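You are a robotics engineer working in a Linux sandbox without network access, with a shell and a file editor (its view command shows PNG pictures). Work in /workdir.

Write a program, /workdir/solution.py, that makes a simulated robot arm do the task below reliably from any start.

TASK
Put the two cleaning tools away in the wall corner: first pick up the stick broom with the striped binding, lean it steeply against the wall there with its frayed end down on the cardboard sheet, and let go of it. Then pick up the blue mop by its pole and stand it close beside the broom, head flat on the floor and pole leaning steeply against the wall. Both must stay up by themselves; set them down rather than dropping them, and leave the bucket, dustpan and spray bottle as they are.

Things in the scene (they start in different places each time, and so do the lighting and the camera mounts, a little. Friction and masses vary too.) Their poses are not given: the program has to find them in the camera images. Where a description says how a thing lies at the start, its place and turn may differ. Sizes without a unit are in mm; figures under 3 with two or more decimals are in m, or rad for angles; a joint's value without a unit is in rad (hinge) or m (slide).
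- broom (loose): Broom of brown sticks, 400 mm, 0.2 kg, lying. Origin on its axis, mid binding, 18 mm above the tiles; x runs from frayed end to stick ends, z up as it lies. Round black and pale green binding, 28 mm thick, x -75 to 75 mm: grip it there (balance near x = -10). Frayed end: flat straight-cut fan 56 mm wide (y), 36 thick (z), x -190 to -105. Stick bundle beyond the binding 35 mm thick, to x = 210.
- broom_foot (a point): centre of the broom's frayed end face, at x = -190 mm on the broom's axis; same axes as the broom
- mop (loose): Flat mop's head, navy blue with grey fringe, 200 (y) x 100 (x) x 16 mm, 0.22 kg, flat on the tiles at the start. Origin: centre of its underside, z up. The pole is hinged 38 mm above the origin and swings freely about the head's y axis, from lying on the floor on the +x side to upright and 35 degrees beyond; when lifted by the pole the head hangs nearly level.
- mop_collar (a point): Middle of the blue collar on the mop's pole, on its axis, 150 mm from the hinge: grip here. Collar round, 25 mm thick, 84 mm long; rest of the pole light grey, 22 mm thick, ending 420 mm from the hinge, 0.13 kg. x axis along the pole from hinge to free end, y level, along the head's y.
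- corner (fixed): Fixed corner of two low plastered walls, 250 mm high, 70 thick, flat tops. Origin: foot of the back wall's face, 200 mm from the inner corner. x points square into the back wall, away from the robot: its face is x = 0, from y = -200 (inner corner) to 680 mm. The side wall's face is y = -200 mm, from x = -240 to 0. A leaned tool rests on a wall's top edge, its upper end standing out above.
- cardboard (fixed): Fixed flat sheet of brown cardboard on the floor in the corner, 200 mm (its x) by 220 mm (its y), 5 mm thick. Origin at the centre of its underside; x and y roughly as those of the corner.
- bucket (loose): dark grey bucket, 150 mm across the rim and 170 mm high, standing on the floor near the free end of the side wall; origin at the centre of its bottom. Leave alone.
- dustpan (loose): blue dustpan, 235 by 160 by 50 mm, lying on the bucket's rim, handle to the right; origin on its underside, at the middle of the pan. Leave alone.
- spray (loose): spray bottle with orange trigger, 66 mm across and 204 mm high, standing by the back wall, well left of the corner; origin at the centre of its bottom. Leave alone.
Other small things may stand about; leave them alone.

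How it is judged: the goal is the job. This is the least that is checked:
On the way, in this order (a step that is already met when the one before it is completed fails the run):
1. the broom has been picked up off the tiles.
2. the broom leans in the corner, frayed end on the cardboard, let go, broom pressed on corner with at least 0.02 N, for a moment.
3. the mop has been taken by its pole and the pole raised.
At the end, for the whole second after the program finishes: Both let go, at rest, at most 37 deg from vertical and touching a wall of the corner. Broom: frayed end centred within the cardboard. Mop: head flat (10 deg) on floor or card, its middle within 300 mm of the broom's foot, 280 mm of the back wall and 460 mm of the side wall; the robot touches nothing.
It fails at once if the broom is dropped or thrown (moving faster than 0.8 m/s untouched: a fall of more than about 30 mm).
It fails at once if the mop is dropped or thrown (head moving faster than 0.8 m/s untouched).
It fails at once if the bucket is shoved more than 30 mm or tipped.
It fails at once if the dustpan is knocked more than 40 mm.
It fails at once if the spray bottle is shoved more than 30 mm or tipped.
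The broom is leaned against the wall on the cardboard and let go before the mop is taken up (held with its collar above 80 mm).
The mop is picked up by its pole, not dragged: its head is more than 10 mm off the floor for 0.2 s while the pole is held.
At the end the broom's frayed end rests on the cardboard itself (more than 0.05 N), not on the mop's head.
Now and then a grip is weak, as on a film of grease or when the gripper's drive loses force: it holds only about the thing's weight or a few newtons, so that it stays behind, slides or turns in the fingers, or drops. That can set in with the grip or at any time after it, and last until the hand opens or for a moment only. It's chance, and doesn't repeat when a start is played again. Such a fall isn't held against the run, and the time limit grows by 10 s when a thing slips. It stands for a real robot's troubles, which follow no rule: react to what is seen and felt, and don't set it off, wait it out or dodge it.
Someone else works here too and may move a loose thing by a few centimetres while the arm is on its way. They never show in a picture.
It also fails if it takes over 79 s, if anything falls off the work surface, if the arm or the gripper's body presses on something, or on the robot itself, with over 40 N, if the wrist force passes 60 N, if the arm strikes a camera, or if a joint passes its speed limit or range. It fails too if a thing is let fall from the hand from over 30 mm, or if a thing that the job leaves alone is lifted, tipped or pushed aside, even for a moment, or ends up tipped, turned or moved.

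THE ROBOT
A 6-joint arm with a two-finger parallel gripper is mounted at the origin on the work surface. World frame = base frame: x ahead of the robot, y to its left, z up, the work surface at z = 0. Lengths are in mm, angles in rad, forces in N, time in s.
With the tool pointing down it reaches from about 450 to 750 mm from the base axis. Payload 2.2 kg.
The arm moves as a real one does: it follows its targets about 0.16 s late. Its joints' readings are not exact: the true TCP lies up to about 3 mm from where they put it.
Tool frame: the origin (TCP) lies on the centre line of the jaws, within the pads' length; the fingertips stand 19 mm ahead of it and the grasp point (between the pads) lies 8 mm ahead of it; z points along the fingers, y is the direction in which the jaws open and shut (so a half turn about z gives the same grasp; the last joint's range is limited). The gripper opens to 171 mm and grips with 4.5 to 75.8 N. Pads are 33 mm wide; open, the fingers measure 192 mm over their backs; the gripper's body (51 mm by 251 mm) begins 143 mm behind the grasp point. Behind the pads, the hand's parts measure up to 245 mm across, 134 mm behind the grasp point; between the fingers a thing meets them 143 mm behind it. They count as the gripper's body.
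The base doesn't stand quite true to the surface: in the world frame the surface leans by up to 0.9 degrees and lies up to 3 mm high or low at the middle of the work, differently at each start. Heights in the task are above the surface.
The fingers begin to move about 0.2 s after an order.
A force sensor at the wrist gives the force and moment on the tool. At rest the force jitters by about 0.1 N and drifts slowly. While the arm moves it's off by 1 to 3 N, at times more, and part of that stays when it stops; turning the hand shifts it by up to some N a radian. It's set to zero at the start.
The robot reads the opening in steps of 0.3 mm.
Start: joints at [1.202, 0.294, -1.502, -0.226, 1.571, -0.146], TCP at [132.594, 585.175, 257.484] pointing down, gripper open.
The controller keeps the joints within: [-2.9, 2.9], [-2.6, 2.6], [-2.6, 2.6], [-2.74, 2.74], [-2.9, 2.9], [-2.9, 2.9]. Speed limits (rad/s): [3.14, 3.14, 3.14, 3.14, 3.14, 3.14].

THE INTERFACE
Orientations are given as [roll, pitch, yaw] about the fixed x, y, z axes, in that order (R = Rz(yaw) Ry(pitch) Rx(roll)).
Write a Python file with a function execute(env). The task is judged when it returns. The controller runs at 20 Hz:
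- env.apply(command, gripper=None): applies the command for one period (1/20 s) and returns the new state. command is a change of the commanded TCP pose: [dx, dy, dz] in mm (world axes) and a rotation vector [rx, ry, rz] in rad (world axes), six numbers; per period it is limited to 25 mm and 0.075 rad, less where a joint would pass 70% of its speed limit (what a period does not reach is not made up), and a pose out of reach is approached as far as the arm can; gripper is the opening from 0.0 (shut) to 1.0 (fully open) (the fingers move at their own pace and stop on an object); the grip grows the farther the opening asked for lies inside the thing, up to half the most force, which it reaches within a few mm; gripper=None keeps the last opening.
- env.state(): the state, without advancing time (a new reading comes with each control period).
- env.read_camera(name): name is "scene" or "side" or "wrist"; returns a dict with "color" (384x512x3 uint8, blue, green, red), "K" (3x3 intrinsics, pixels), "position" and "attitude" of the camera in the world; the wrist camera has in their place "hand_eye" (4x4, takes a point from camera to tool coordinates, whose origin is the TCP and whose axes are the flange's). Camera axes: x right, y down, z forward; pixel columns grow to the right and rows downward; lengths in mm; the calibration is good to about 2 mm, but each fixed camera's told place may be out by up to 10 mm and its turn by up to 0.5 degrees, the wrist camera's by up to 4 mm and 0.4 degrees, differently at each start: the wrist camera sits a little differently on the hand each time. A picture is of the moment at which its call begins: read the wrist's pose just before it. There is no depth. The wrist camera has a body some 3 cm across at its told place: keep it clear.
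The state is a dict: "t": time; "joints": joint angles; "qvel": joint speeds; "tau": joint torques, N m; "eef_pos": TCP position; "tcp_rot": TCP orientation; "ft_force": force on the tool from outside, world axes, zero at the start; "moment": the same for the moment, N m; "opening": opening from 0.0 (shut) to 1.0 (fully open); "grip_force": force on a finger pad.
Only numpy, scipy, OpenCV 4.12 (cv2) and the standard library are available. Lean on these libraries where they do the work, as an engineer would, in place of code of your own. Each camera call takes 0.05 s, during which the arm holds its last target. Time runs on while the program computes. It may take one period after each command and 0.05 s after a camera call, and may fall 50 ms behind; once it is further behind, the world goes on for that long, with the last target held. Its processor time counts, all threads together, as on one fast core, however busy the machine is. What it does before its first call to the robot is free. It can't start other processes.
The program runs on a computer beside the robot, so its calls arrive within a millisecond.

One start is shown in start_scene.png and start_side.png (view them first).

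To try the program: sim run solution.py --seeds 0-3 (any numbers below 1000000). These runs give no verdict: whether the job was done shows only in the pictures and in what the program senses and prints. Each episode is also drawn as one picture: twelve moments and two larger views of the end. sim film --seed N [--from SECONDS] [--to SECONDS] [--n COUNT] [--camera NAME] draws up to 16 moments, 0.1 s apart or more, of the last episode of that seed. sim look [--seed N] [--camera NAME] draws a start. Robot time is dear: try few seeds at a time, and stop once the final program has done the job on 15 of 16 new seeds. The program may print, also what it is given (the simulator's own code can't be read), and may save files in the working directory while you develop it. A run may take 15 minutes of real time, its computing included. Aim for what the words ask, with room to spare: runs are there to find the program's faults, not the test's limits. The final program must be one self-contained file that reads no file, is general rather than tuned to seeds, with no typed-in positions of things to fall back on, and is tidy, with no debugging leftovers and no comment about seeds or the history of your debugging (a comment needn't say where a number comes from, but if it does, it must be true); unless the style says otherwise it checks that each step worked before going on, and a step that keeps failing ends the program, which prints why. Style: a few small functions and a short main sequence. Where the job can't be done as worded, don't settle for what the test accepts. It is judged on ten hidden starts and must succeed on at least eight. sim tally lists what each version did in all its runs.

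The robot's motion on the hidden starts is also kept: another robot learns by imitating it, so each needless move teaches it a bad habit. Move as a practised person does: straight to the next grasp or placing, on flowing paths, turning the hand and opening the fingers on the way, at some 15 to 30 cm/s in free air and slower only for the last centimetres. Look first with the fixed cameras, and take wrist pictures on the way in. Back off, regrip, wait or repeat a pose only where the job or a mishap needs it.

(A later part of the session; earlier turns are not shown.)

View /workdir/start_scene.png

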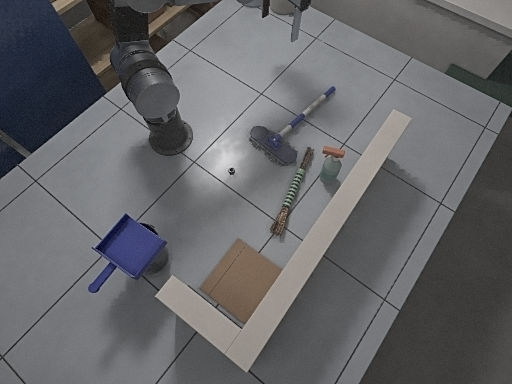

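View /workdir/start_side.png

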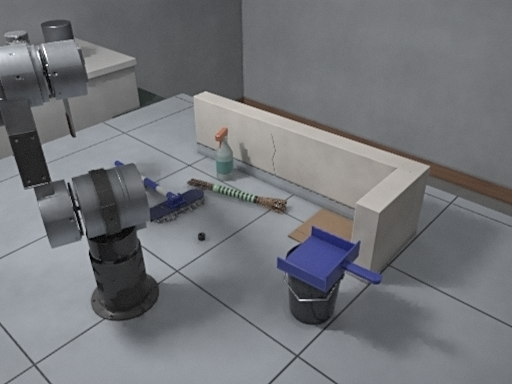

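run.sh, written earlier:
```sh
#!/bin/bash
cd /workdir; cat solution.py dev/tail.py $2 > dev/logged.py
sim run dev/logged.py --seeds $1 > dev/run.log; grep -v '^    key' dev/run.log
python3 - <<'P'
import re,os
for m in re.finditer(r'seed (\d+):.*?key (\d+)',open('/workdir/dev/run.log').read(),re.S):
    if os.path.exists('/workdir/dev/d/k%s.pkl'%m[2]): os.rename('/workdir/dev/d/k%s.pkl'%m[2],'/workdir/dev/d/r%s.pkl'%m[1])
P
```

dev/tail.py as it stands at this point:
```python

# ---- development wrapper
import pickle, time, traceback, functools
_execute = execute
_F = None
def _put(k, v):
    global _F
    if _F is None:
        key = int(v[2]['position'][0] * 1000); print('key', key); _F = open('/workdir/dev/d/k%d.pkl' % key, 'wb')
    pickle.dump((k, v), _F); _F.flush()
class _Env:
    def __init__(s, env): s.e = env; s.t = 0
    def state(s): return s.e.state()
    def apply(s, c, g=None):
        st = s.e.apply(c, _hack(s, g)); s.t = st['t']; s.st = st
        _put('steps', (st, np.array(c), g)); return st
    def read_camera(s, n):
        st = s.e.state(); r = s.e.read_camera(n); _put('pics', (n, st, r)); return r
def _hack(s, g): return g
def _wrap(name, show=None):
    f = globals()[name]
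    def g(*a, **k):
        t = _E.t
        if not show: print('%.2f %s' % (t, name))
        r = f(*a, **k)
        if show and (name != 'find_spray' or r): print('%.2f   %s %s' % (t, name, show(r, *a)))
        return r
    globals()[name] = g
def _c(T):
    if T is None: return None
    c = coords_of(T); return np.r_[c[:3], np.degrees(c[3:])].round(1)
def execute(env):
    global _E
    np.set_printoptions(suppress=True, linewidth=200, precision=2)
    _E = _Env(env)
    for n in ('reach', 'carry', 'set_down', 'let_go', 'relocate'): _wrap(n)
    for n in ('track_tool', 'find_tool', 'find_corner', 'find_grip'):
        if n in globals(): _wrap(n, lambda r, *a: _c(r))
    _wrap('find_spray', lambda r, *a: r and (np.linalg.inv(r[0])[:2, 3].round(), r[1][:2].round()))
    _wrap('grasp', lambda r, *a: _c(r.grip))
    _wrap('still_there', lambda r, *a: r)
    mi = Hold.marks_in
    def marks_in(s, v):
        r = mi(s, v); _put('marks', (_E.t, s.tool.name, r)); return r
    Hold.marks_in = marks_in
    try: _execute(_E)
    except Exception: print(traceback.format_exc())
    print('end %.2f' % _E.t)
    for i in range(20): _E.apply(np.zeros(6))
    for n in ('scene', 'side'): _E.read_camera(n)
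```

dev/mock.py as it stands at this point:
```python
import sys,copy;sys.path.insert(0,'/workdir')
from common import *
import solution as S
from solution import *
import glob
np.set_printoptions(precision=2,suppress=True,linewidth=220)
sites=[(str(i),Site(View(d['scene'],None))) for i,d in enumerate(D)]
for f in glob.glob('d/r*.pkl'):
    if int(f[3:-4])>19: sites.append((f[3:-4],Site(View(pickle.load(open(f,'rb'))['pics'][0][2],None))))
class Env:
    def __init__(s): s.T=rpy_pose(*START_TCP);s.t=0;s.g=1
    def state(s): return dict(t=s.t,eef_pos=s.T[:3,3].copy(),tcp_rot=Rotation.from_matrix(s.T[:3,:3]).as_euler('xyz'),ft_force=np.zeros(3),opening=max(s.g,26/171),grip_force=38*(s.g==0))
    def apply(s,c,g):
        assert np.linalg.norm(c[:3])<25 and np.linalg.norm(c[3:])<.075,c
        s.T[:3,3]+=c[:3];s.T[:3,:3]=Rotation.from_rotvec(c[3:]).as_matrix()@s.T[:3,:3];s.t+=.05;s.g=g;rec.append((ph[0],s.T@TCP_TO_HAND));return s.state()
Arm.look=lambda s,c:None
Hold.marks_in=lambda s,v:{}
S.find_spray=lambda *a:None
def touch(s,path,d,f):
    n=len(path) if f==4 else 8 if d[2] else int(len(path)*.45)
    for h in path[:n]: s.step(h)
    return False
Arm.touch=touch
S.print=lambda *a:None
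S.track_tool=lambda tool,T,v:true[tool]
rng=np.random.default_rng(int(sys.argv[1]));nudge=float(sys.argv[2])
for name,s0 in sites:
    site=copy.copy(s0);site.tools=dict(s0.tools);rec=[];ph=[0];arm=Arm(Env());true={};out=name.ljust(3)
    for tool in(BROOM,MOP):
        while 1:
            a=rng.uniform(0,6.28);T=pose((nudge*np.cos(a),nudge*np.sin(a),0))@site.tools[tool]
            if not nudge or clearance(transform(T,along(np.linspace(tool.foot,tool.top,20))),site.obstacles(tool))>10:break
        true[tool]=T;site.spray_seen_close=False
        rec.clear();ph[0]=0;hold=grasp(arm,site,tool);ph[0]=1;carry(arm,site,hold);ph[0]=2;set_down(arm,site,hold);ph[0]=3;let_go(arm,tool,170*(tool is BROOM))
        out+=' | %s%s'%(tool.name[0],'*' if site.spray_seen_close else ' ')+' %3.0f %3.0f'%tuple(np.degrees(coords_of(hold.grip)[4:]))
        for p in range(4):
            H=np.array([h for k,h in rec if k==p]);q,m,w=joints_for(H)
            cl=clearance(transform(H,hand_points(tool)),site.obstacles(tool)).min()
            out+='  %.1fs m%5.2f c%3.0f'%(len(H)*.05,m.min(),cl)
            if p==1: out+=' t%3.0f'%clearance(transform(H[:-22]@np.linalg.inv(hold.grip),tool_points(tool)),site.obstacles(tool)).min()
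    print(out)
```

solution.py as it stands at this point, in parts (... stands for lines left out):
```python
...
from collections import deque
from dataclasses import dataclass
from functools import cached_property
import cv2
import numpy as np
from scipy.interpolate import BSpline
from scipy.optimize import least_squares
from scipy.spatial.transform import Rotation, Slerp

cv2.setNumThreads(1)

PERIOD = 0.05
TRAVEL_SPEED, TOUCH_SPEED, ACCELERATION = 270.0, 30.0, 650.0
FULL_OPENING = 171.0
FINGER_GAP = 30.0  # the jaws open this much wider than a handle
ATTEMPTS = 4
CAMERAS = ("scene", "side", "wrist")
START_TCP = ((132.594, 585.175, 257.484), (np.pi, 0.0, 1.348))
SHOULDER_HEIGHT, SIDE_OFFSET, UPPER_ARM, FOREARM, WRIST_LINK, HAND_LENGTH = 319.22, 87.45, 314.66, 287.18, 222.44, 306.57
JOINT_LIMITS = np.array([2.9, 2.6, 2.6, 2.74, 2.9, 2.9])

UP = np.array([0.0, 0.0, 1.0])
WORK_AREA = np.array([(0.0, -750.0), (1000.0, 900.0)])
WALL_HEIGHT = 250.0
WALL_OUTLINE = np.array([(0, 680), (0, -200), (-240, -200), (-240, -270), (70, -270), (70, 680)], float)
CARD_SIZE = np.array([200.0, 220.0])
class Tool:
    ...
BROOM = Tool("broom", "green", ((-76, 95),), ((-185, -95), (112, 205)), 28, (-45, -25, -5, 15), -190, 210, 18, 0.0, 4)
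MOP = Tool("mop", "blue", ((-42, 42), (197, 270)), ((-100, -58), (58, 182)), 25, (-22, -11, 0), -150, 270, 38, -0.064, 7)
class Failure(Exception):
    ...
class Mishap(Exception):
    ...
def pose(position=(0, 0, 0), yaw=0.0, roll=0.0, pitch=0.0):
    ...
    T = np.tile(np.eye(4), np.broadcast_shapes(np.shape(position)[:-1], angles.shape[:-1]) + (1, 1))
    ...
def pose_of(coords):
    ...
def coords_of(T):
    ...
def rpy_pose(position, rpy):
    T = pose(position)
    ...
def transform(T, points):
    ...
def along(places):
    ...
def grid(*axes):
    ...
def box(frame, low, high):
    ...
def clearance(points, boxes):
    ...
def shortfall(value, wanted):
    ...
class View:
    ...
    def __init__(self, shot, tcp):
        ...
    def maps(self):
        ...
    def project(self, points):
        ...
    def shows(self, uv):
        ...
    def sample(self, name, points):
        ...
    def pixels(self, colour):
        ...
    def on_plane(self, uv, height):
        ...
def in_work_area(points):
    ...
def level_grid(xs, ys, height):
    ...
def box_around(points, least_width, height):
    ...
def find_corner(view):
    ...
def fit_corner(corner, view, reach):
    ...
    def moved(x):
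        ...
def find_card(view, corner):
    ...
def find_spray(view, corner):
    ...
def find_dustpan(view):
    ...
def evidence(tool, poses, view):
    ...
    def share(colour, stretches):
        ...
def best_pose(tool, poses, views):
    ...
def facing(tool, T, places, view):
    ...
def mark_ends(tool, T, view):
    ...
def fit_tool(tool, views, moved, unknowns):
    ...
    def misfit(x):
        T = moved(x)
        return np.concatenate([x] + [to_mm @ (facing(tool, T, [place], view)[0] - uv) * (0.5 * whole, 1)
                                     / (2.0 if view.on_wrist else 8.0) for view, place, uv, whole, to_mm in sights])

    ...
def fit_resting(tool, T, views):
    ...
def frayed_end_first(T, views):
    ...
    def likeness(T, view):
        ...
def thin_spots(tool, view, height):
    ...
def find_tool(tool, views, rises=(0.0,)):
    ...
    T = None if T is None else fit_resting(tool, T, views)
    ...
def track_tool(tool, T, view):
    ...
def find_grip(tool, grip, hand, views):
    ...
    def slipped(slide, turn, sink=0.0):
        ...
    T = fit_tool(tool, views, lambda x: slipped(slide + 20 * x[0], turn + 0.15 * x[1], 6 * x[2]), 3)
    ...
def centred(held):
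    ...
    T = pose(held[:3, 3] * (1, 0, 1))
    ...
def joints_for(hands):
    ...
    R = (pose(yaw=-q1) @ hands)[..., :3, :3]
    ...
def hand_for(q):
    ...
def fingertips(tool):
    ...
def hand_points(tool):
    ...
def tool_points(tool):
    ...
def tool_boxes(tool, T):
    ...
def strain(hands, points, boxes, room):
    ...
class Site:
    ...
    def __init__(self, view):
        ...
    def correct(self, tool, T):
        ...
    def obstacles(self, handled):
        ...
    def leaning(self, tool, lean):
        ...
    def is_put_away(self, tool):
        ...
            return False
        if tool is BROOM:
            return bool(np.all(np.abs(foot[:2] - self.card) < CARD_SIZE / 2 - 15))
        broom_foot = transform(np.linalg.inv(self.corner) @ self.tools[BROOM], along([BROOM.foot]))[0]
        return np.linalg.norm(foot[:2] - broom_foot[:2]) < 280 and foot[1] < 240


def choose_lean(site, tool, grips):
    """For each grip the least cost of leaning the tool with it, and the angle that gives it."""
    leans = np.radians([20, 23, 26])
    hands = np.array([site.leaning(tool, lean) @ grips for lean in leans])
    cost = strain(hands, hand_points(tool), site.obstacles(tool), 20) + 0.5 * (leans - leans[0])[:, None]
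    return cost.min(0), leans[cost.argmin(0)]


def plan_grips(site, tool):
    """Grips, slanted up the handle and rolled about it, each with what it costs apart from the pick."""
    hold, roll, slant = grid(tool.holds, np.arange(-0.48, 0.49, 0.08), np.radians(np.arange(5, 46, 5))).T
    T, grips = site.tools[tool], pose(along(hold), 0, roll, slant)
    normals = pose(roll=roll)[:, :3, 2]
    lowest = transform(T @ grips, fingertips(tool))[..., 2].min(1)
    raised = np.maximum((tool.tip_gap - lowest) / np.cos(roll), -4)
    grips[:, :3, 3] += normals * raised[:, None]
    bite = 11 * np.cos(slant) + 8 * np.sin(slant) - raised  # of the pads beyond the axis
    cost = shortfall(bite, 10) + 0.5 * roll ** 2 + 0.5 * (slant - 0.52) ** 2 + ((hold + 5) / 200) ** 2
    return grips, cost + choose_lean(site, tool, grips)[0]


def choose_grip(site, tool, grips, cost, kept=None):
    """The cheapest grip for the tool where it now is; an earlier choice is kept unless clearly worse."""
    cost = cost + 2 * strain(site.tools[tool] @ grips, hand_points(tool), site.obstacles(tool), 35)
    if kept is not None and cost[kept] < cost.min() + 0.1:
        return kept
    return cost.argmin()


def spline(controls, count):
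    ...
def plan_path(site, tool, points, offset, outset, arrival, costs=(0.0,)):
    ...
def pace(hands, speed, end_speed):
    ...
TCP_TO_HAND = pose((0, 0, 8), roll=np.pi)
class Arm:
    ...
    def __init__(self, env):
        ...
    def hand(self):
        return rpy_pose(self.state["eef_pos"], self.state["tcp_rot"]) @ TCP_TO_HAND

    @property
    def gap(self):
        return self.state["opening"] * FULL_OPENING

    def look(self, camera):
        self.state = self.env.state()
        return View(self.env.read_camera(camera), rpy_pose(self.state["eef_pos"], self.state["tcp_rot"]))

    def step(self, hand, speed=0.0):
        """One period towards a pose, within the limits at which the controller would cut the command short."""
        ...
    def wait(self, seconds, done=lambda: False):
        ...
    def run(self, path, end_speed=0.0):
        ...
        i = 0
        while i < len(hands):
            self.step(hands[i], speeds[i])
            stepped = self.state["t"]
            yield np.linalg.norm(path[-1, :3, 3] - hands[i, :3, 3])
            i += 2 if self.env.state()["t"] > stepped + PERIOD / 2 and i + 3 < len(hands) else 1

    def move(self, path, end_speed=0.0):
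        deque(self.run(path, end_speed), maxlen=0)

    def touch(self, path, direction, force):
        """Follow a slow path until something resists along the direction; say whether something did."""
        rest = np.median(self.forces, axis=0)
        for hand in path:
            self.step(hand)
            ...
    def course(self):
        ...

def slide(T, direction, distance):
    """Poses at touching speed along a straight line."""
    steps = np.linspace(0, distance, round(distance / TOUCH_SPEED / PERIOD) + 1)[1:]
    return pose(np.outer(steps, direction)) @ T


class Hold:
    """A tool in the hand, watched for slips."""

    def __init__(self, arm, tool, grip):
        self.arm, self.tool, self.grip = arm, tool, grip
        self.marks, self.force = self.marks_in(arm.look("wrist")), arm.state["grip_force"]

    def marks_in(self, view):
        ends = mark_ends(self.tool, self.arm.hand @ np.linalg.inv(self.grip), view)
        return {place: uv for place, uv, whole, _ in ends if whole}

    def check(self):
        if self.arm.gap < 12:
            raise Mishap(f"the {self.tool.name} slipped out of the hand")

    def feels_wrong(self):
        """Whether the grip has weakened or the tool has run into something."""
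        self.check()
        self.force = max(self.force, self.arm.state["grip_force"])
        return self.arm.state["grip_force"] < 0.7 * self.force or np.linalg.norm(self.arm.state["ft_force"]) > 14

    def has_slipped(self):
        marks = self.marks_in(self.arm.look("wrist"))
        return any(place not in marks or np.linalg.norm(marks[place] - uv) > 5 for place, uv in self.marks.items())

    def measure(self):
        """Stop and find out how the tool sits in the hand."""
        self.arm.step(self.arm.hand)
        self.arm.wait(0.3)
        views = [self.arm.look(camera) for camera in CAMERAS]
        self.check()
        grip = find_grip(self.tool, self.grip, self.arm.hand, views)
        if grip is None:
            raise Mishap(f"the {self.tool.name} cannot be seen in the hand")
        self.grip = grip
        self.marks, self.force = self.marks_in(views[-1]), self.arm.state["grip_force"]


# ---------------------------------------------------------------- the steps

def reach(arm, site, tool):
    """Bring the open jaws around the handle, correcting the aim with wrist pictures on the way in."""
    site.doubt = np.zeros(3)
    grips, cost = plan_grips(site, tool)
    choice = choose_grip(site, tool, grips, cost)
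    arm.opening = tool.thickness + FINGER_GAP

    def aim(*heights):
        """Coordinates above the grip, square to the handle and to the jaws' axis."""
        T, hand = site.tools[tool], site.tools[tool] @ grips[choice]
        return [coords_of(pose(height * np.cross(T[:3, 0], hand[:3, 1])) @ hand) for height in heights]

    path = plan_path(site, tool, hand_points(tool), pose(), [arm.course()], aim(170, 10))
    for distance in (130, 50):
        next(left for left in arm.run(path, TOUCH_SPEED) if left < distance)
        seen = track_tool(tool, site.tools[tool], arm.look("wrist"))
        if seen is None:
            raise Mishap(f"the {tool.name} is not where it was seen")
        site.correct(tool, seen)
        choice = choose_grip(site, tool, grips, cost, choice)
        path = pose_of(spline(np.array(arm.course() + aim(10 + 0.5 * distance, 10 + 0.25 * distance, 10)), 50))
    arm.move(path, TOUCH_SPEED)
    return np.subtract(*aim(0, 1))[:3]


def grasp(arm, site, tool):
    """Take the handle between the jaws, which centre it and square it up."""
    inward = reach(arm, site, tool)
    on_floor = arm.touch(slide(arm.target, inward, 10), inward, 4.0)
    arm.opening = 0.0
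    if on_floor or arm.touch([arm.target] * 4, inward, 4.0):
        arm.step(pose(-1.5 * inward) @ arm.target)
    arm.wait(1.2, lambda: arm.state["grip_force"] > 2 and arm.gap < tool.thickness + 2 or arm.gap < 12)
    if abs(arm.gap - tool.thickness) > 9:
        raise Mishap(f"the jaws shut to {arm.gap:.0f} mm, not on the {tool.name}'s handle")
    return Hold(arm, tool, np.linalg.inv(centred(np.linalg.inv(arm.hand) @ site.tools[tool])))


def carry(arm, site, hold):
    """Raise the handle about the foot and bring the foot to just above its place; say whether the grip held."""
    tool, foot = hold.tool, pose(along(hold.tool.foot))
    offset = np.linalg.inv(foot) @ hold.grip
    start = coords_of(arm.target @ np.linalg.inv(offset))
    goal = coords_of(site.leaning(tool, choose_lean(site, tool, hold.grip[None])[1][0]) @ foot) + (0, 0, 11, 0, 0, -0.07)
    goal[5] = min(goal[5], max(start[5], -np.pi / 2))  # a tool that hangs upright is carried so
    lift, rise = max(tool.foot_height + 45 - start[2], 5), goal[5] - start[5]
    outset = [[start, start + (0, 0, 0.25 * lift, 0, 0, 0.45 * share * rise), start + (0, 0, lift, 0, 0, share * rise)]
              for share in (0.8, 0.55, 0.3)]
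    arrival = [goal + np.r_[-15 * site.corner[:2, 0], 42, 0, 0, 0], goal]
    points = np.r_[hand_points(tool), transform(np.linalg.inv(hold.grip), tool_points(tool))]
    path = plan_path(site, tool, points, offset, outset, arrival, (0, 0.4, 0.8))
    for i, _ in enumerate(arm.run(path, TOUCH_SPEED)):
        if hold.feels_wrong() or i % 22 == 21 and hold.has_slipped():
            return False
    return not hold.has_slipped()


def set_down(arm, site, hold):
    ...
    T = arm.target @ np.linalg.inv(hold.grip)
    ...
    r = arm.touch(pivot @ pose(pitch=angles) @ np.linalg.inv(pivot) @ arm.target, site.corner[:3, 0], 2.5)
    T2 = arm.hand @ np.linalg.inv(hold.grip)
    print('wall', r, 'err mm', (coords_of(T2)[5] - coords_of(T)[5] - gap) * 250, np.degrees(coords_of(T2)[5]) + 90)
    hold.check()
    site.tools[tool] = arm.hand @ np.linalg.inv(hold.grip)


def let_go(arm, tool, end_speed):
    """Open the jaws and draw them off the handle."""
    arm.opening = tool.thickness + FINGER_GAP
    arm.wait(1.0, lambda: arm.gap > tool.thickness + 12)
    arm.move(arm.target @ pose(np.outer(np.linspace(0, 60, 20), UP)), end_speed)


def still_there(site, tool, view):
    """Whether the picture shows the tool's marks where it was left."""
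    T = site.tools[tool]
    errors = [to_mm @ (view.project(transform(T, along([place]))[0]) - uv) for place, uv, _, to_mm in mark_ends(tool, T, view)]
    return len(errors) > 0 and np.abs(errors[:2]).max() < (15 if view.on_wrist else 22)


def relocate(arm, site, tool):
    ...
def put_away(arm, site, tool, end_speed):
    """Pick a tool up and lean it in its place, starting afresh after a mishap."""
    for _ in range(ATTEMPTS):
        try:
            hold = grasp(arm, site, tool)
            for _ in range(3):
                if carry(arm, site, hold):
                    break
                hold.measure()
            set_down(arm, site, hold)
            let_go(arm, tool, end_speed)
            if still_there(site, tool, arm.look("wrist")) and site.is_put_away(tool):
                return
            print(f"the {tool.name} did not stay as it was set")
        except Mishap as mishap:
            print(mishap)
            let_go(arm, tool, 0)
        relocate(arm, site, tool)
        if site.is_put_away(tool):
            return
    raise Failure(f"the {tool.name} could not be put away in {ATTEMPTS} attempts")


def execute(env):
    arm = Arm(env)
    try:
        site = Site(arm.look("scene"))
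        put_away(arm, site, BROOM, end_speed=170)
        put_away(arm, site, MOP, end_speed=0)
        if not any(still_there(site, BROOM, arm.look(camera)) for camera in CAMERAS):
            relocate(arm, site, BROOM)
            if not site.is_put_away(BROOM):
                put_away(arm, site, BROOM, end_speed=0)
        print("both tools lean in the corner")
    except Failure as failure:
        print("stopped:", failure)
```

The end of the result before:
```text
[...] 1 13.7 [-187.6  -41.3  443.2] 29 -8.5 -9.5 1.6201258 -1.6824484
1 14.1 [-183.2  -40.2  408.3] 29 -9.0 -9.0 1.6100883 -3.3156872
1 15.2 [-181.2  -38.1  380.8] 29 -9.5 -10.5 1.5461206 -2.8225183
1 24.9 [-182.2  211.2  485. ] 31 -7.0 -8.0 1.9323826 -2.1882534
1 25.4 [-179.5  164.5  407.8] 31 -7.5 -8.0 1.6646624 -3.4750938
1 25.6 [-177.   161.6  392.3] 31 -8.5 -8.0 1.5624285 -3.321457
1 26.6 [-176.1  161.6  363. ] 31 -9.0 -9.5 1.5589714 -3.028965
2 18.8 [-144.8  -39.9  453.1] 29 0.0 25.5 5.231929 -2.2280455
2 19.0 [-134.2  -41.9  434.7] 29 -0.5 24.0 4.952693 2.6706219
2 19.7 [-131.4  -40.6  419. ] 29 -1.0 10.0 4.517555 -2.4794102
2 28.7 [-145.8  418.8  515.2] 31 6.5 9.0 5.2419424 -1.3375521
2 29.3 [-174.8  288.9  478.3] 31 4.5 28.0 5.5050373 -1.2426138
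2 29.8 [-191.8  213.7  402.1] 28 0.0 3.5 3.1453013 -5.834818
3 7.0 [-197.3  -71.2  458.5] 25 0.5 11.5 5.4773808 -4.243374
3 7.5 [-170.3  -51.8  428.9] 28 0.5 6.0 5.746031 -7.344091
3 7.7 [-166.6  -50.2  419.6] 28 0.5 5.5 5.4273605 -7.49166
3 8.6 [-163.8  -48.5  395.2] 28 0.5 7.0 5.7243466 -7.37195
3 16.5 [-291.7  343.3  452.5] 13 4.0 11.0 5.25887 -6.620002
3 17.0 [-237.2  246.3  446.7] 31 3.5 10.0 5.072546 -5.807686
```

```bash
cd /workdir; python3 - <<'E'
s=open('solution.py').read()
def sub(a,b,new):
    global s
    i=s.index(a); j=s.index(b,i) if b else len(s)
    s=s[:i]+new+s[j:]
def rep(a,b):
    global s
    assert a in s,a
    s=s.replace(a,b)
sub('def choose_lean','def plan_grips','''def choose_lean(site, tool, grips):
    """For each grip the least cost of leaning the tool with it, and the angle that gives it."""
    leans = np.radians([20, 23, 26, 29])
    foot = pose(along(tool.foot))
    stances = np.array([site.leaning(tool, lean) for lean in leans])[:, None]
    steeper = stances @ foot @ pose(pitch=-TIPPING) @ np.linalg.inv(foot)
    cost = strain(stances @ grips, hand_points(tool), site.obstacles(tool), 20)
    cost += shortfall(joints_for(steeper @ grips)[1], 0.2) + 1.5 * (leans - leans[0])[:, None]
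    return cost.min(0), leans[cost.argmin(0)]


''')
rep('ATTEMPTS = 4\n','''TIPPING = 0.07     # a tool is set down this much steeper than it will lean
FIRM_GRIP, BUMP_FORCE = 26.0, 14.0  # N
ATTEMPTS = 4
''')
rep('FINGER_GAP = 30.0  #','FINGER_GAP = 30.0  #')
rep('''    if kept is not None and cost[kept] < cost.min() + 0.1:
        return kept
    return cost.argmin()
''','''    choice = kept if kept is not None and cost[kept] < cost.min() + 0.1 else cost.argmin()
    hand = site.tools[tool] @ grips[choice]
    if clearance(transform(hand, hand_points(tool)), site.obstacles(tool)) < -5 or joints_for(hand)[1] < -0.1:
        raise Failure(f"there is no room or reach to grip the {tool.name}")
    return choice
''')
rep('''    def look(self, camera):''','''    @property
    def bumped(self):
        return np.linalg.norm(self.state["ft_force"]) > BUMP_FORCE

    def look(self, camera):''')
rep('''    def move(self, path, end_speed=0.0):
        deque(self.run(path, end_speed), maxlen=0)
''','''    def move(self, path, end_speed=0.0, short_by=0.0):
        """Follow a path through free air, to its end or until that is near."""
        for left in self.run(path, end_speed):
            if self.bumped:
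                self.step(self.hand)
                raise Mishap("the hand ran into something")
            if left < short_by:
                break
''')
rep('''        next(left for left in arm.run(path, TOUCH_SPEED) if left < distance)
''','''        arm.move(path, TOUCH_SPEED, short_by=distance)
''')
sub('class Hold','# ---------------------------------------------------------------- the steps','''class Hold:
    """A tool in the hand, watched for slips."""

    def __init__(self, arm, tool, grip):
        self.arm, self.tool, self.grip = arm, tool, grip
        self.marks, self.trail = self.marks_in(arm.look("wrist")), [arm.target]

    @property
    def tool_pose(self):
        return self.arm.hand @ np.linalg.inv(self.grip)

    @property
    def weak(self):
        return self.arm.state["grip_force"] < FIRM_GRIP

    def marks_in(self, view):
        return {place: uv for place, uv, whole, _ in mark_ends(self.tool, self.tool_pose, view) if whole}

    def check(self):
        if self.arm.gap < 12:
            raise Mishap(f"the {self.tool.name} slipped out of the hand")

    def has_slipped(self):
        ends = mark_ends(self.tool, self.tool_pose, self.arm.look("wrist"))
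        seen = {place: uv for place, uv, _, _ in ends}
        return any(place not in seen or np.linalg.norm(seen[place] - uv) > 6 for place, uv in self.marks.items())

    def measure(self):
        """Stop and find out how the tool now sits in the hand."""
        self.arm.step(self.arm.hand if self.arm.bumped else self.arm.target)
        self.arm.wait(0.25)
        self.check()
        views = [self.arm.look(camera) for camera in CAMERAS]
        grip = find_grip(self.tool, self.grip, self.arm.hand, views)
        self.arm.wait(PERIOD)
        self.check()
        self.grip = self.grip if grip is None else grip
        self.marks = self.marks_in(views[-1])


''')
sub('    arm.wait(1.2, lambda','def let_go','''    arm.wait(0.8, lambda: arm.state["grip_force"] > FIRM_GRIP or arm.gap < 12)
    if abs(arm.gap - tool.thickness) > 9 or arm.state["grip_force"] < FIRM_GRIP:
        raise Mishap(f"no firm grip on the {tool.name}: {arm.gap:.0f} mm, {arm.state['grip_force']:.0f} N")
    return Hold(arm, tool, np.linalg.inv(centred(np.linalg.inv(arm.hand) @ site.tools[tool])))


def plan_carry(arm, site, hold):
    """A path that raises the handle about the foot and brings the foot to just above its place."""
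    tool, foot = hold.tool, pose(along(hold.tool.foot))
    offset = np.linalg.inv(foot) @ hold.grip
    start = coords_of(arm.target @ np.linalg.inv(offset))
    lean = choose_lean(site, tool, hold.grip[None])[1][0]
    goal = coords_of(site.leaning(tool, lean) @ foot) + (0, 0, 10, 0, 0, -TIPPING)
    goal[5] = min(goal[5], max(start[5], -np.pi / 2))  # a tool that hangs upright is carried so
    lift, rise = max(tool.foot_height + 45 - start[2], 5), goal[5] - start[5]
    outset = [[start, start + (0, 0, 0.25 * lift, 0, 0, 0.45 * share * rise), start + (0, 0, lift, 0, 0, share * rise)]
              for share in (0.8, 0.55, 0.3)]
    arrival = [goal + np.r_[-15 * site.corner[:2, 0], 42, 0, 0, 0], goal]
    points = np.r_[hand_points(tool), transform(np.linalg.inv(hold.grip), tool_points(tool))]
    return plan_path(site, tool, points, offset, outset, arrival, (0, 0.4, 0.8))


def carry(arm, site, hold):
    """Carry the tool to its place, planning anew after a slip; if the grip stays bad, take the tool back."""
    for _ in range(3):
        for tick, left in enumerate(arm.run(plan_carry(arm, site, hold), TOUCH_SPEED), 1):
            hold.check()
            hold.trail.append(arm.target)
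            if arm.bumped or (hold.weak and left > 80) or (tick % 22 == 0 and hold.has_slipped()):
                break
        else:
            if not hold.has_slipped():
                return
        hold.measure()
        if hold.weak and left > 80:
            break
    for _ in arm.run(np.array([arm.target] + hold.trail[::-1])):
        hold.check()
        if arm.bumped:
            arm.step(arm.hand)
            break
    raise Mishap(f"the grip on the {hold.tool.name} did not hold")


def set_down(arm, site, hold):
    """Lower the foot until it bears, then tip the handle about it until it meets the wall."""
    tool = hold.tool
    bears = arm.touch(slide(arm.target, -UP, 35), -UP, 2.5)
    print('floor', bears, (hold.tool_pose @ (tool.foot, 0, 0, 1))[2])
    arm.wait(0.1)
    if hold.has_slipped():
        hold.measure()
    T = hold.tool_pose
    pivot = pose(transform(T, [(tool.foot, 0, -18 if tool is BROOM else 0)])[0], coords_of(site.corner)[3])
    foot, top = transform(np.linalg.inv(site.corner) @ T, along([tool.foot, tool.top]))
    gap = np.arctan2(-foot[0], WALL_HEIGHT - foot[2]) - np.arctan2(top[0] - foot[0], top[2] - foot[2]) - 0.055
    near = max(gap - 0.07, 0)
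    angles = np.r_[np.arange(0, near, 0.012), np.arange(near, gap + 0.12, 0.0045)]
    r = arm.touch(pivot @ pose(pitch=angles) @ np.linalg.inv(pivot) @ arm.target, site.corner[:3, 0], 2.5)
    T2 = hold.tool_pose
    print('wall', r, 'err mm %.1f lean %.1f' % ((coords_of(T2)[5] - coords_of(T)[5] - gap) * 250, np.degrees(coords_of(T2)[5]) + 90))
    hold.check()
    site.tools[tool] = hold.tool_pose


''')
rep('''    arm.move(arm.target @ pose(np.outer(np.linspace(0, 60, 20), UP)), end_speed)
''','''    for _ in arm.run(arm.target @ pose(np.outer(np.linspace(0, 60, 20), UP)), end_speed):
        pass
''')
rep('''view.project(transform(T, along([place]))[0]) - uv''','facing(tool, T, [place], view)[0] - uv')
rep('''            for _ in range(3):
                if carry(arm, site, hold):
                    break
                hold.measure()
''','''            carry(arm, site, hold)
''')
rep('    except Failure as failure:','    except (Failure, Mishap) as failure:')
open('solution.py','w').write(s)
t=open('dev/tail.py').read()
t=t.replace("'reach', 'carry',","'reach', 'plan_carry',")
open('dev/tail.py','w').write(t)
m=open('dev/mock.py').read()
m=m.replace("Hold.marks_in=lambda s,v:{}","Hold.marks_in=lambda s,v:{};Hold.has_slipped=lambda s:False").replace("S.find_spray=lambda *a:None\n","").replace("'*' if site.spray_seen_close else ' '","''").replace("[len(path)","[len(path)")
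open('dev/mock.py','w').write(m)
E
cd dev; OMP_NUM_THREADS=1 python3 mock.py 0 0; OMP_NUM_THREADS=1 python3 mock.py 1 35
```

```text
0   | b   0  20  4.4s m 0.34 c 40  3.4s m 0.26 c 40 t 48  1.4s m 0.36 c 27  0.5s m 0.26 c 27 | m   0  30  5.0s m 0.07 c 34  3.8s m 0.13 c 29 t 78  1.4s m 0.24 c 19  0.8s m 0.13 c 19
1   | b   0  25  4.4s m 0.55 c 33  2.6s m 0.23 c 34 t 37  1.4s m 0.35 c 27  0.5s m 0.21 c 27 | m  -5  30  4.7s m 0.12 c 32  3.4s m 0.18 c 29 t 21  1.4s m 0.30 c 19  0.8s m 0.18 c 19
2   | b   0  25  4.5s m 0.34 c 39  3.0s m 0.24 c 34 t  4  1.4s m 0.41 c 27  0.5s m 0.30 c 27 | m  -5  20  4.8s m 0.04 c 31  3.7s m 0.01 c 38 t 31  1.4s m 0.12 c 44  0.8s m 0.01 c 44
3   | b   0  30  4.3s m 0.68 c 50  2.9s m 0.24 c 35 t 77  1.4s m 0.36 c 21  0.5s m 0.28 c 21 | m -14  20  3.8s m 0.21 c 30  3.0s m 0.24 c 31 t 76  1.4s m 0.25 c 21  0.8s m 0.34 c 21
4   | b   0  25  4.5s m 0.78 c 35  2.7s m 0.23 c 35 t 79  1.4s m 0.46 c 20  0.5s m 0.40 c 20 | m -14  20  3.9s m 0.25 c 32  2.7s m 0.21 c 28 t 83  1.4s m 0.27 c 18  0.8s m 0.36 c 18
5   | b   0  30  4.6s m 0.68 c 55  2.7s m 0.44 c 35 t111  1.4s m 0.57 c 21  0.5s m 0.50 c 21 | m  -0  30  4.2s m 0.38 c 29  3.0s m 0.27 c 29 t 81  1.4s m 0.48 c 19  0.8s m 0.40 c 19
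6   | b   0  30  4.5s m 0.61 c 58  2.9s m 0.52 c 35 t 32  1.4s m 0.63 c 21  0.5s m 0.64 c 21 | m  -5  20  4.5s m 0.16 c 29  3.5s m 0.24 c 31 t 52  1.4s m 0.23 c 21  0.8s m 0.32 c 21
7   | b   0  30  4.4s m 0.67 c 39  2.6s m 0.24 c 35 t 33  1.4s m 0.31 c 21  0.5s m 0.23 c 21 | m  -9  30  3.8s m 0.18 c 30  2.7s m 0.29 c 29 t 81  1.4s m 0.44 c 19  0.8s m 0.34 c 19
8   | b   0  30  4.9s m 0.42 c 65  2.9s m 0.36 c 35 t 21  1.4s m 0.54 c 21  0.5s m 0.49 c 21 | m -14  25  4.6s m 0.12 c 29  3.5s m 0.14 c 31 t 44  1.4s m 0.20 c 22  0.8s m 0.22 c 22
9   | b   0  30  4.4s m 0.63 c 60  2.9s m 0.52 c 35 t -3  1.4s m 0.61 c 21  0.5s m 0.59 c 21 | m  -5  30  4.2s m 0.12 c 29  3.6s m 0.22 c 29 t 83  1.4s m 0.48 c 19  0.8s m 0.41 c 19
10  | b  -0  30  4.4s m 0.26 c 43  3.1s m 0.20 c 35 t 28  1.4s m 0.55 c 21  0.5s m 0.49 c 21 | m   0  30  4.5s m 0.38 c 29  3.7s m 0.18 c 29 t 44  1.4s m 0.38 c 19  0.8s m 0.27 c 19
11  | b   0  30  4.4s m 0.60 c 73  2.9s m 0.32 c 35 t 66  1.4s m 0.45 c 21  0.5s m 0.37 c 21 | m  -0  30  4.1s m 0.31 c 29  3.1s m 0.32 c 29 t 57  1.4s m 0.48 c 19  0.8s m 0.39 c 19
12  | b   0  30  4.5s m 0.56 c 86  2.8s m 0.34 c 35 t 35  1.4s m 0.53 c 21  0.5s m 0.46 c 21 | m  -0  30  4.0s m 0.37 c 29  3.0s m 0.29 c 29 t 47  1.4s m 0.48 c 19  0.8s m 0.39 c 19
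13  | b   0  25  4.4s m 0.81 c 38  2.7s m 0.27 c 35 t 25  1.4s m 0.47 c 20  0.5s m 0.39 c 20 | m -18  25  4.0s m 0.19 c 31  2.8s m 0.35 c 19 t 49  1.4s m 0.43 c 15  0.8s m 0.49 c 15
14  | b   0  30  4.2s m 0.44 c 58  2.7s m 0.21 c 35 t 68  1.4s m 0.26 c 21  0.5s m 0.19 c 21 | m   0  30  4.4s m 0.16 c 30  3.4s m 0.15 c 29 t 92  1.4s m 0.27 c 19  0.8s m 0.15 c 19
15  | b   0  30  4.2s m 0.54 c 82  2.9s m 0.30 c 35 t 32  1.4s m 0.42 c 21  0.5s m 0.34 c 21 | m   0  30  4.0s m 0.27 c 29  3.0s m 0.23 c 29 t 78  1.4s m 0.44 c 19  0.8s m 0.32 c 19
16  | b   0  15  4.0s m 0.43 c 33  3.2s m 0.27 c 30 t 22  1.4s m 0.23 c 26  0.5s m 0.32 c 26 | m   5  20  4.7s m 0.15 c 35  3.5s m 0.19 c 29 t 42  1.4s m 0.19 c 21  0.8s m 0.24 c 21
17  | b  -0  25  4.3s m 0.34 c 36  3.0s m 0.24 c 32 t 82  1.4s m 0.47 c 27  0.5s m 0.55 c 27 | m  -0  25  4.8s m 0.10 c 31  4.0s m 0.18 c 29 t 75  1.4s m 0.40 c 19  0.8s m 0.31 c 19
18  | b   0  30  4.2s m 0.61 c 34  2.9s m 0.23 c 34 t 10  1.4s m 0.32 c 28  0.5s m 0.24 c 28 | m   0  30  4.5s m 0.13 c 29  3.6s m 0.14 c 29 t 67  1.4s m 0.23 c 19  0.8s m 0.11 c 19
19  | b  -0  30  4.2s m 0.59 c 65  2.7s m 0.22 c 35 t 56  1.4s m 0.29 c 21  0.5s m 0.21 c 21 | m  -0  30  4.1s m 0.15 c 30  3.0s m 0.31 c 29 t115  1.4s m 0.49 c 19  0.8s m 0.39 c 19
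0   | b   0  20  4.4s m 0.19 c 43  3.4s m 0.16 c 40 t 32  1.4s m 0.36 c 27  0.5s m 0.26 c 27 | m   0  30  5.1s m 0.07 c 34  3.8s m 0.14 c 29 t 57  1.4s m 0.24 c 19  0.8s m 0.13 c 19
1   | b  -5  20  4.4s m 0.50 c 35  2.8s m 0.18 c 36 t 14  1.4s m 0.17 c 27  0.5s m 0.20 c 27 | m  -5  30  4.9s m 0.01 c 37  3.4s m 0.14 c 29 t -9  1.4s m 0.30 c 19  0.8s m 0.18 c 19
2   | b  -0  25  4.5s m 0.22 c 62  3.0s m 0.12 c 34 t  6  1.4s m 0.41 c 27  0.5s m 0.30 c 27 | m -14  20  4.8s m 0.07 c 31  3.6s m 0.02 c 40 t 11  1.4s m 0.16 c 34  0.8s m 0.03 c 34
3   | b  -0  30  4.3s m 0.60 c 68  2.9s m 0.21 c 35 t 47  1.4s m 0.36 c 21  0.5s m 0.28 c 21 | m -14  20  3.8s m 0.21 c 30  2.6s m 0.28 c 31 t 29  1.4s m 0.25 c 21  0.8s m 0.34 c 21
4   | b  -5  15  4.5s m 0.77 c 36  2.4s m 0.21 c 34 t 45  1.4s m 0.19 c 19  0.5s m 0.26 c 19 | m -14  20  4.4s m 0.13 c 35  2.9s m 0.24 c 28 t 68  1.4s m 0.27 c 18  0.8s m 0.36 c 18
5   | b   0  30  4.6s m 0.53 c 79  2.8s m 0.35 c 35 t109  1.4s m 0.57 c 21  0.5s m 0.50 c 21 | m   0  30  4.2s m 0.38 c 29  3.2s m 0.25 c 29 t 79  1.4s m 0.48 c 19  0.8s m 0.40 c 19
6   | b   0  30  4.5s m 0.61 c 50  2.9s m 0.54 c 35 t 35  1.4s m 0.63 c 21  0.5s m 0.64 c 21 | m  -9  20  4.5s m 0.12 c 29  3.6s m 0.22 c 31 t 50  1.4s m 0.21 c 21  0.8s m 0.29 c 21
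7   | b   0  30  4.4s m 0.55 c 64  2.6s m 0.22 c 35 t 10  1.4s m 0.31 c 21  0.5s m 0.23 c 21 | m  -9  30  3.8s m 0.18 c 30  2.8s m 0.32 c 24 t 60  1.4s m 0.44 c 19  0.8s m 0.34 c 19
8   | b   0  30  4.9s m 0.29 c 86  2.9s m 0.24 c 35 t 21  1.4s m 0.54 c 21  0.5s m 0.49 c 21 | m -14  20  4.6s m 0.12 c 29  3.5s m 0.11 c 44 t 45  1.4s m 0.17 c 35  0.8s m 0.18 c 35
9   | b   0  30  4.3s m 0.57 c 66  2.9s m 0.51 c 35 t 12  1.4s m 0.61 c 21  0.5s m 0.59 c 21 | m   0  25  4.2s m 0.12 c 29  3.5s m 0.34 c 29 t 80  1.4s m 0.38 c 19  0.8s m 0.38 c 19
10  | b   0  45  4.4s m 0.23 c 30  2.9s m 0.10 c 32 t 30  1.4s m 0.66 c 29  0.5s m 0.73 c 29 | m   0  30  4.6s m 0.42 c 21  3.6s m 0.19 c 29 t 41  1.4s m 0.38 c 19  0.8s m 0.27 c 19
11  | b   0  30  4.4s m 0.68 c 32  2.8s m 0.35 c 35 t 78  1.4s m 0.45 c 21  0.5s m 0.37 c 21 | m   0  30  4.2s m 0.31 c 29  3.1s m 0.29 c 29 t 59  1.4s m 0.48 c 19  0.8s m 0.39 c 19
12  | b   0  30  4.5s m 0.42 c108  2.8s m 0.23 c 35 t 47  1.4s m 0.53 c 21  0.5s m 0.46 c 21 | m  -0  30  3.9s m 0.22 c 29  3.2s m 0.32 c 29 t 34  1.4s m 0.48 c 19  0.8s m 0.39 c 19
13  | b  -5  15  4.4s m 0.74 c 35  2.9s m 0.21 c 34 t 25  1.4s m 0.19 c 19  0.5s m 0.26 c 19 | m -18  25  4.4s m 0.15 c 30  2.8s m 0.29 c 24 t 50  1.4s m 0.43 c 15  0.8s m 0.49 c 15
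14  | b   0  30  4.2s m 0.54 c 28  2.9s m 0.18 c 32 t 73  1.4s m 0.26 c 21  0.5s m 0.19 c 21 | m   0  30  4.4s m 0.16 c 30  3.3s m 0.13 c 29 t 80  1.4s m 0.27 c 19  0.8s m 0.15 c 19
15  | b   0  30  4.1s m 0.51 c 91  2.9s m 0.31 c 35 t 49  1.4s m 0.42 c 21  0.5s m 0.34 c 21 | m  -0  30  4.1s m 0.27 c 29  3.0s m 0.23 c 29 t 94  1.4s m 0.44 c 19  0.8s m 0.32 c 19
16  | b  -5  15  4.0s m 0.43 c 33  3.2s m 0.25 c 35 t  2  1.4s m 0.21 c 26  0.5s m 0.29 c 26 | m   5  15  4.7s m 0.12 c 29  3.5s m 0.17 c 22 t 38  1.4s m 0.17 c 35  0.8s m 0.19 c 35
17  | b   0  25  4.3s m 0.19 c 40  3.1s m 0.12 c 32 t 58  1.4s m 0.47 c 27  0.5s m 0.55 c 27 | m   0  25  4.8s m 0.16 c 31  3.8s m 0.24 c 29 t 70  1.4s m 0.40 c 19  0.8s m 0.31 c 19
18  | b   0  30  4.2s m 0.47 c 34  3.0s m 0.23 c 35 t 10  1.4s m 0.32 c 28  0.5s m 0.24 c 28 | m  -0  30  4.5s m 0.16 c 29  3.6s m 0.12 c 29 t 82  1.4s m 0.23 c 19  0.8s m 0.11 c 19
19  | b   0  30  4.2s m 0.45 c 81  2.7s m 0.20 c 35 t 38  1.4s m 0.29 c 21  0.5s m 0.21 c 21 | m  -0  30  4.0s m 0.15 c 30  3.0s m 0.32 c 29 t105  1.4s m 0.49 c 19  0.8s m 0.39 c 19
```

```bash
cd /workdir/dev; for s in 2 13 16 18; do ./run.sh $s | grep -v -e find_corner -e find_spray; done
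```

```text
seed 2: ran (26.07 s, 0.12 s of it while the program computed)
  peaks (forces smoothed over 0.04 s; joint_speed as a share of its limit): {'wrist_N': 6.43, 'joint_speed': 0.49}; upsets: ['broom was moved 19 mm at 2.8 s']
  printed:
    0.00   find_tool [446.3 -57.7  18.   68.7   0.    0. ]
    0.00   find_tool [486.2 490.9  28.4  59.8   0.    3.7]
    0.00 reach
    2.98   track_tool [459.8 -55.6  18.   69.7   0.    0. ]
    3.42   track_tool [458.8 -55.6  18.   68.2   0.    0. ]
    0.00   grasp [-25.    0.    3.2   0.   -0.   25. ]
    5.08 plan_carry
    8.07 set_down
    floor True 5.0144316797693875
    wall True err mm 8.2 lean 21.0
    10.22 let_go
    11.03   still_there True
    11.03 reach
    14.18   track_tool [491.8 476.   28.4  58.4   0.    3.7]
    14.62   track_tool [492.  474.3  28.4  58.7   0.    3.7]
    11.03   grasp [-22.   -0.3  -3.2   0.   -4.6  20. ]
    16.27 plan_carry
    19.93 set_down
    floor True 31.342570335861126
    wall True err mm 18.8 lean 32.0
    22.48 let_go
    23.57   still_there True
    23.57   still_there True
    both tools lean in the corner
    end 23.57
seed 2 drawn, picture: /workdir/pics/film_30_2.png
1 run
seed 13: ran (23.36 s, 0.11 s of it while the program computed)
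  peaks (forces smoothed over 0.04 s; joint_speed as a share of its limit): {'wrist_N': 7.19, 'joint_speed': 0.48}; upsets: ['broom was moved 32 mm at 2.2 s']
  printed:
    0.00   find_tool [528.2  42.5  18.   58.7   0.    0. ]
    0.00   find_tool [508.3 346.3  28.4  44.    0.    3.7]
    0.00 reach
    2.76   track_tool [515.1  16.6  18.   59.4   0.    0. ]
    3.21   track_tool [513.   14.7  18.   58.5   0.    0. ]
    0.00   grasp [-4.8  0.   3.1  0.  -0.  25. ]
    4.86 plan_carry
    7.66 set_down
    floor True 9.646854155736605
    wall True err mm 5.6 lean 20.8
    9.61 let_go
    10.41   still_there True
    10.41 reach
    12.66   track_tool [510.6 346.   28.4  44.1   0.    3.7]
    13.16   track_tool [511.  345.2  28.4  44.3   0.    3.7]
    10.41   grasp [ -0.    2.1   6.5   0.  -18.3  25. ]
    14.81 plan_carry
    17.66 set_down
    floor True 37.98866242564387
    wall True err mm 9.3 lean 21.8
    19.76 let_go
    20.86   still_there True
    20.86   still_there True
    both tools lean in the corner
    end 20.86
seed 13 drawn, picture: /workdir/pics/film_31_13.png
1 run
seed 16: ran (24.31 s, 0.06 s of it while the program computed)
  peaks (forces smoothed over 0.04 s; joint_speed as a share of its limit): {'wrist_N': 6.53, 'joint_speed': 0.51}; upsets: ['broom was moved 20 mm at 1.8 s']
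  printed:
    0.00   find_tool [471.6 128.2  18.   82.8   0.    0. ]
    0.00   find_tool [456.5 485.3  28.4  43.9   0.    3.7]
    0.00 reach
    2.41   track_tool [487.5 115.9  18.   83.    0.    0. ]
    2.86   track_tool [485.6 113.8  18.   82.2   0.    0. ]
    0.00   grasp [-24.9   0.    1.2   0.   -0.   15. ]
    4.51 plan_carry
    7.71 set_down
    floor True 11.635890703734106
    wall True err mm -0.1 lean 19.7
    9.46 let_go
    10.26   still_there True
    10.26 reach
    13.36   track_tool [451.5 479.9  28.4  43.9   0.    3.7]
    13.81   track_tool [451.6 479.4  28.4  43.5   0.    3.7]
    10.26   grasp [-21.9   0.2  -3.1   0.    4.5  20. ]
    15.36 plan_carry
    18.96 set_down
    floor True 38.614878406156976
    wall True err mm 0.0 lean 19.6
    20.71 let_go
    21.81   still_there True
    21.81   still_there True
    both tools lean in the corner
    end 21.81
seed 16 drawn, picture: /workdir/pics/film_32_16.png
1 run
seed 18: ran (25.23 s, 0.08 s of it while the program computed)
  peaks (forces smoothed over 0.04 s; joint_speed as a share of its limit): {'wrist_N': 5.27, 'joint_speed': 0.5}; upsets: ['broom was moved 35 mm at 2.3 s']
  printed:
    0.00   find_tool [485.5  67.4  18.   76.3   0.    0. ]
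    0.00   find_tool [431.5 411.5  28.4  58.3   0.    3.7]
    0.00 reach
    2.63   track_tool [510.6  71.5  18.   77.    0.    0. ]
    3.13   track_tool [509.   75.3  18.   75.9   0.    0. ]
    0.00   grasp [-24.8   0.4   5.1   0.   -4.6  20. ]
    4.78 plan_carry
    8.38 set_down
    floor True 9.384700994658914
    wall True err mm 1.0 lean 19.8
    10.13 let_go
    10.93   still_there True
    10.93 reach
    14.13   track_tool [422.7 404.5  28.4  58.5   0.    3.7]
    14.63   track_tool [423.1 402.6  28.4  59.1   0.    3.7]
    10.93   grasp [-10.9   0.   -3.6   0.    0.   30. ]
    16.18 plan_carry
    19.78 set_down
    floor True 37.62380488487739
    wall True err mm 4.0 lean 20.5
    21.63 let_go
    22.73   still_there True
    22.73   still_there True
    both tools lean in the corner
    end 22.73
seed 18 drawn, picture: /workdir/pics/film_33_18.png
1 run
```

View /workdir/pics/film_30_2.png

```bash
cd /workdir; sim film --seed 13 --from 12 --to 18 --n 12 --camera scene; sim film --seed 18 --from 2.5 --to 8.5 --n 12 --camera side
```

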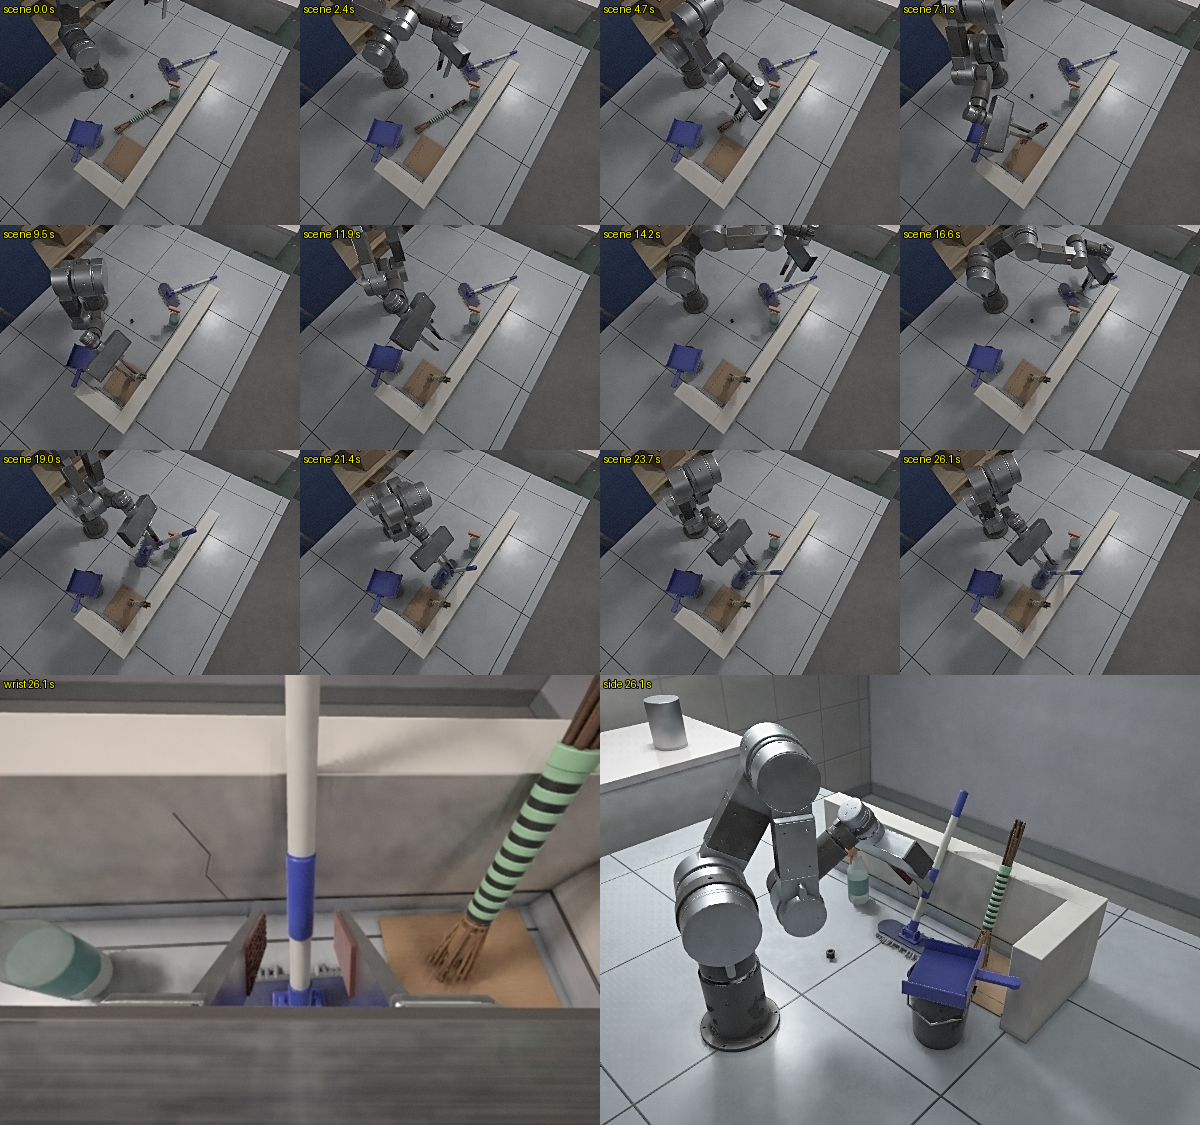

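```text
picture: /workdir/pics/part_0_13.png
picture: /workdir/pics/part_1_18.png
```

View /workdir/pics/part_0_13.png

View /workdir/pics/part_1_18.png

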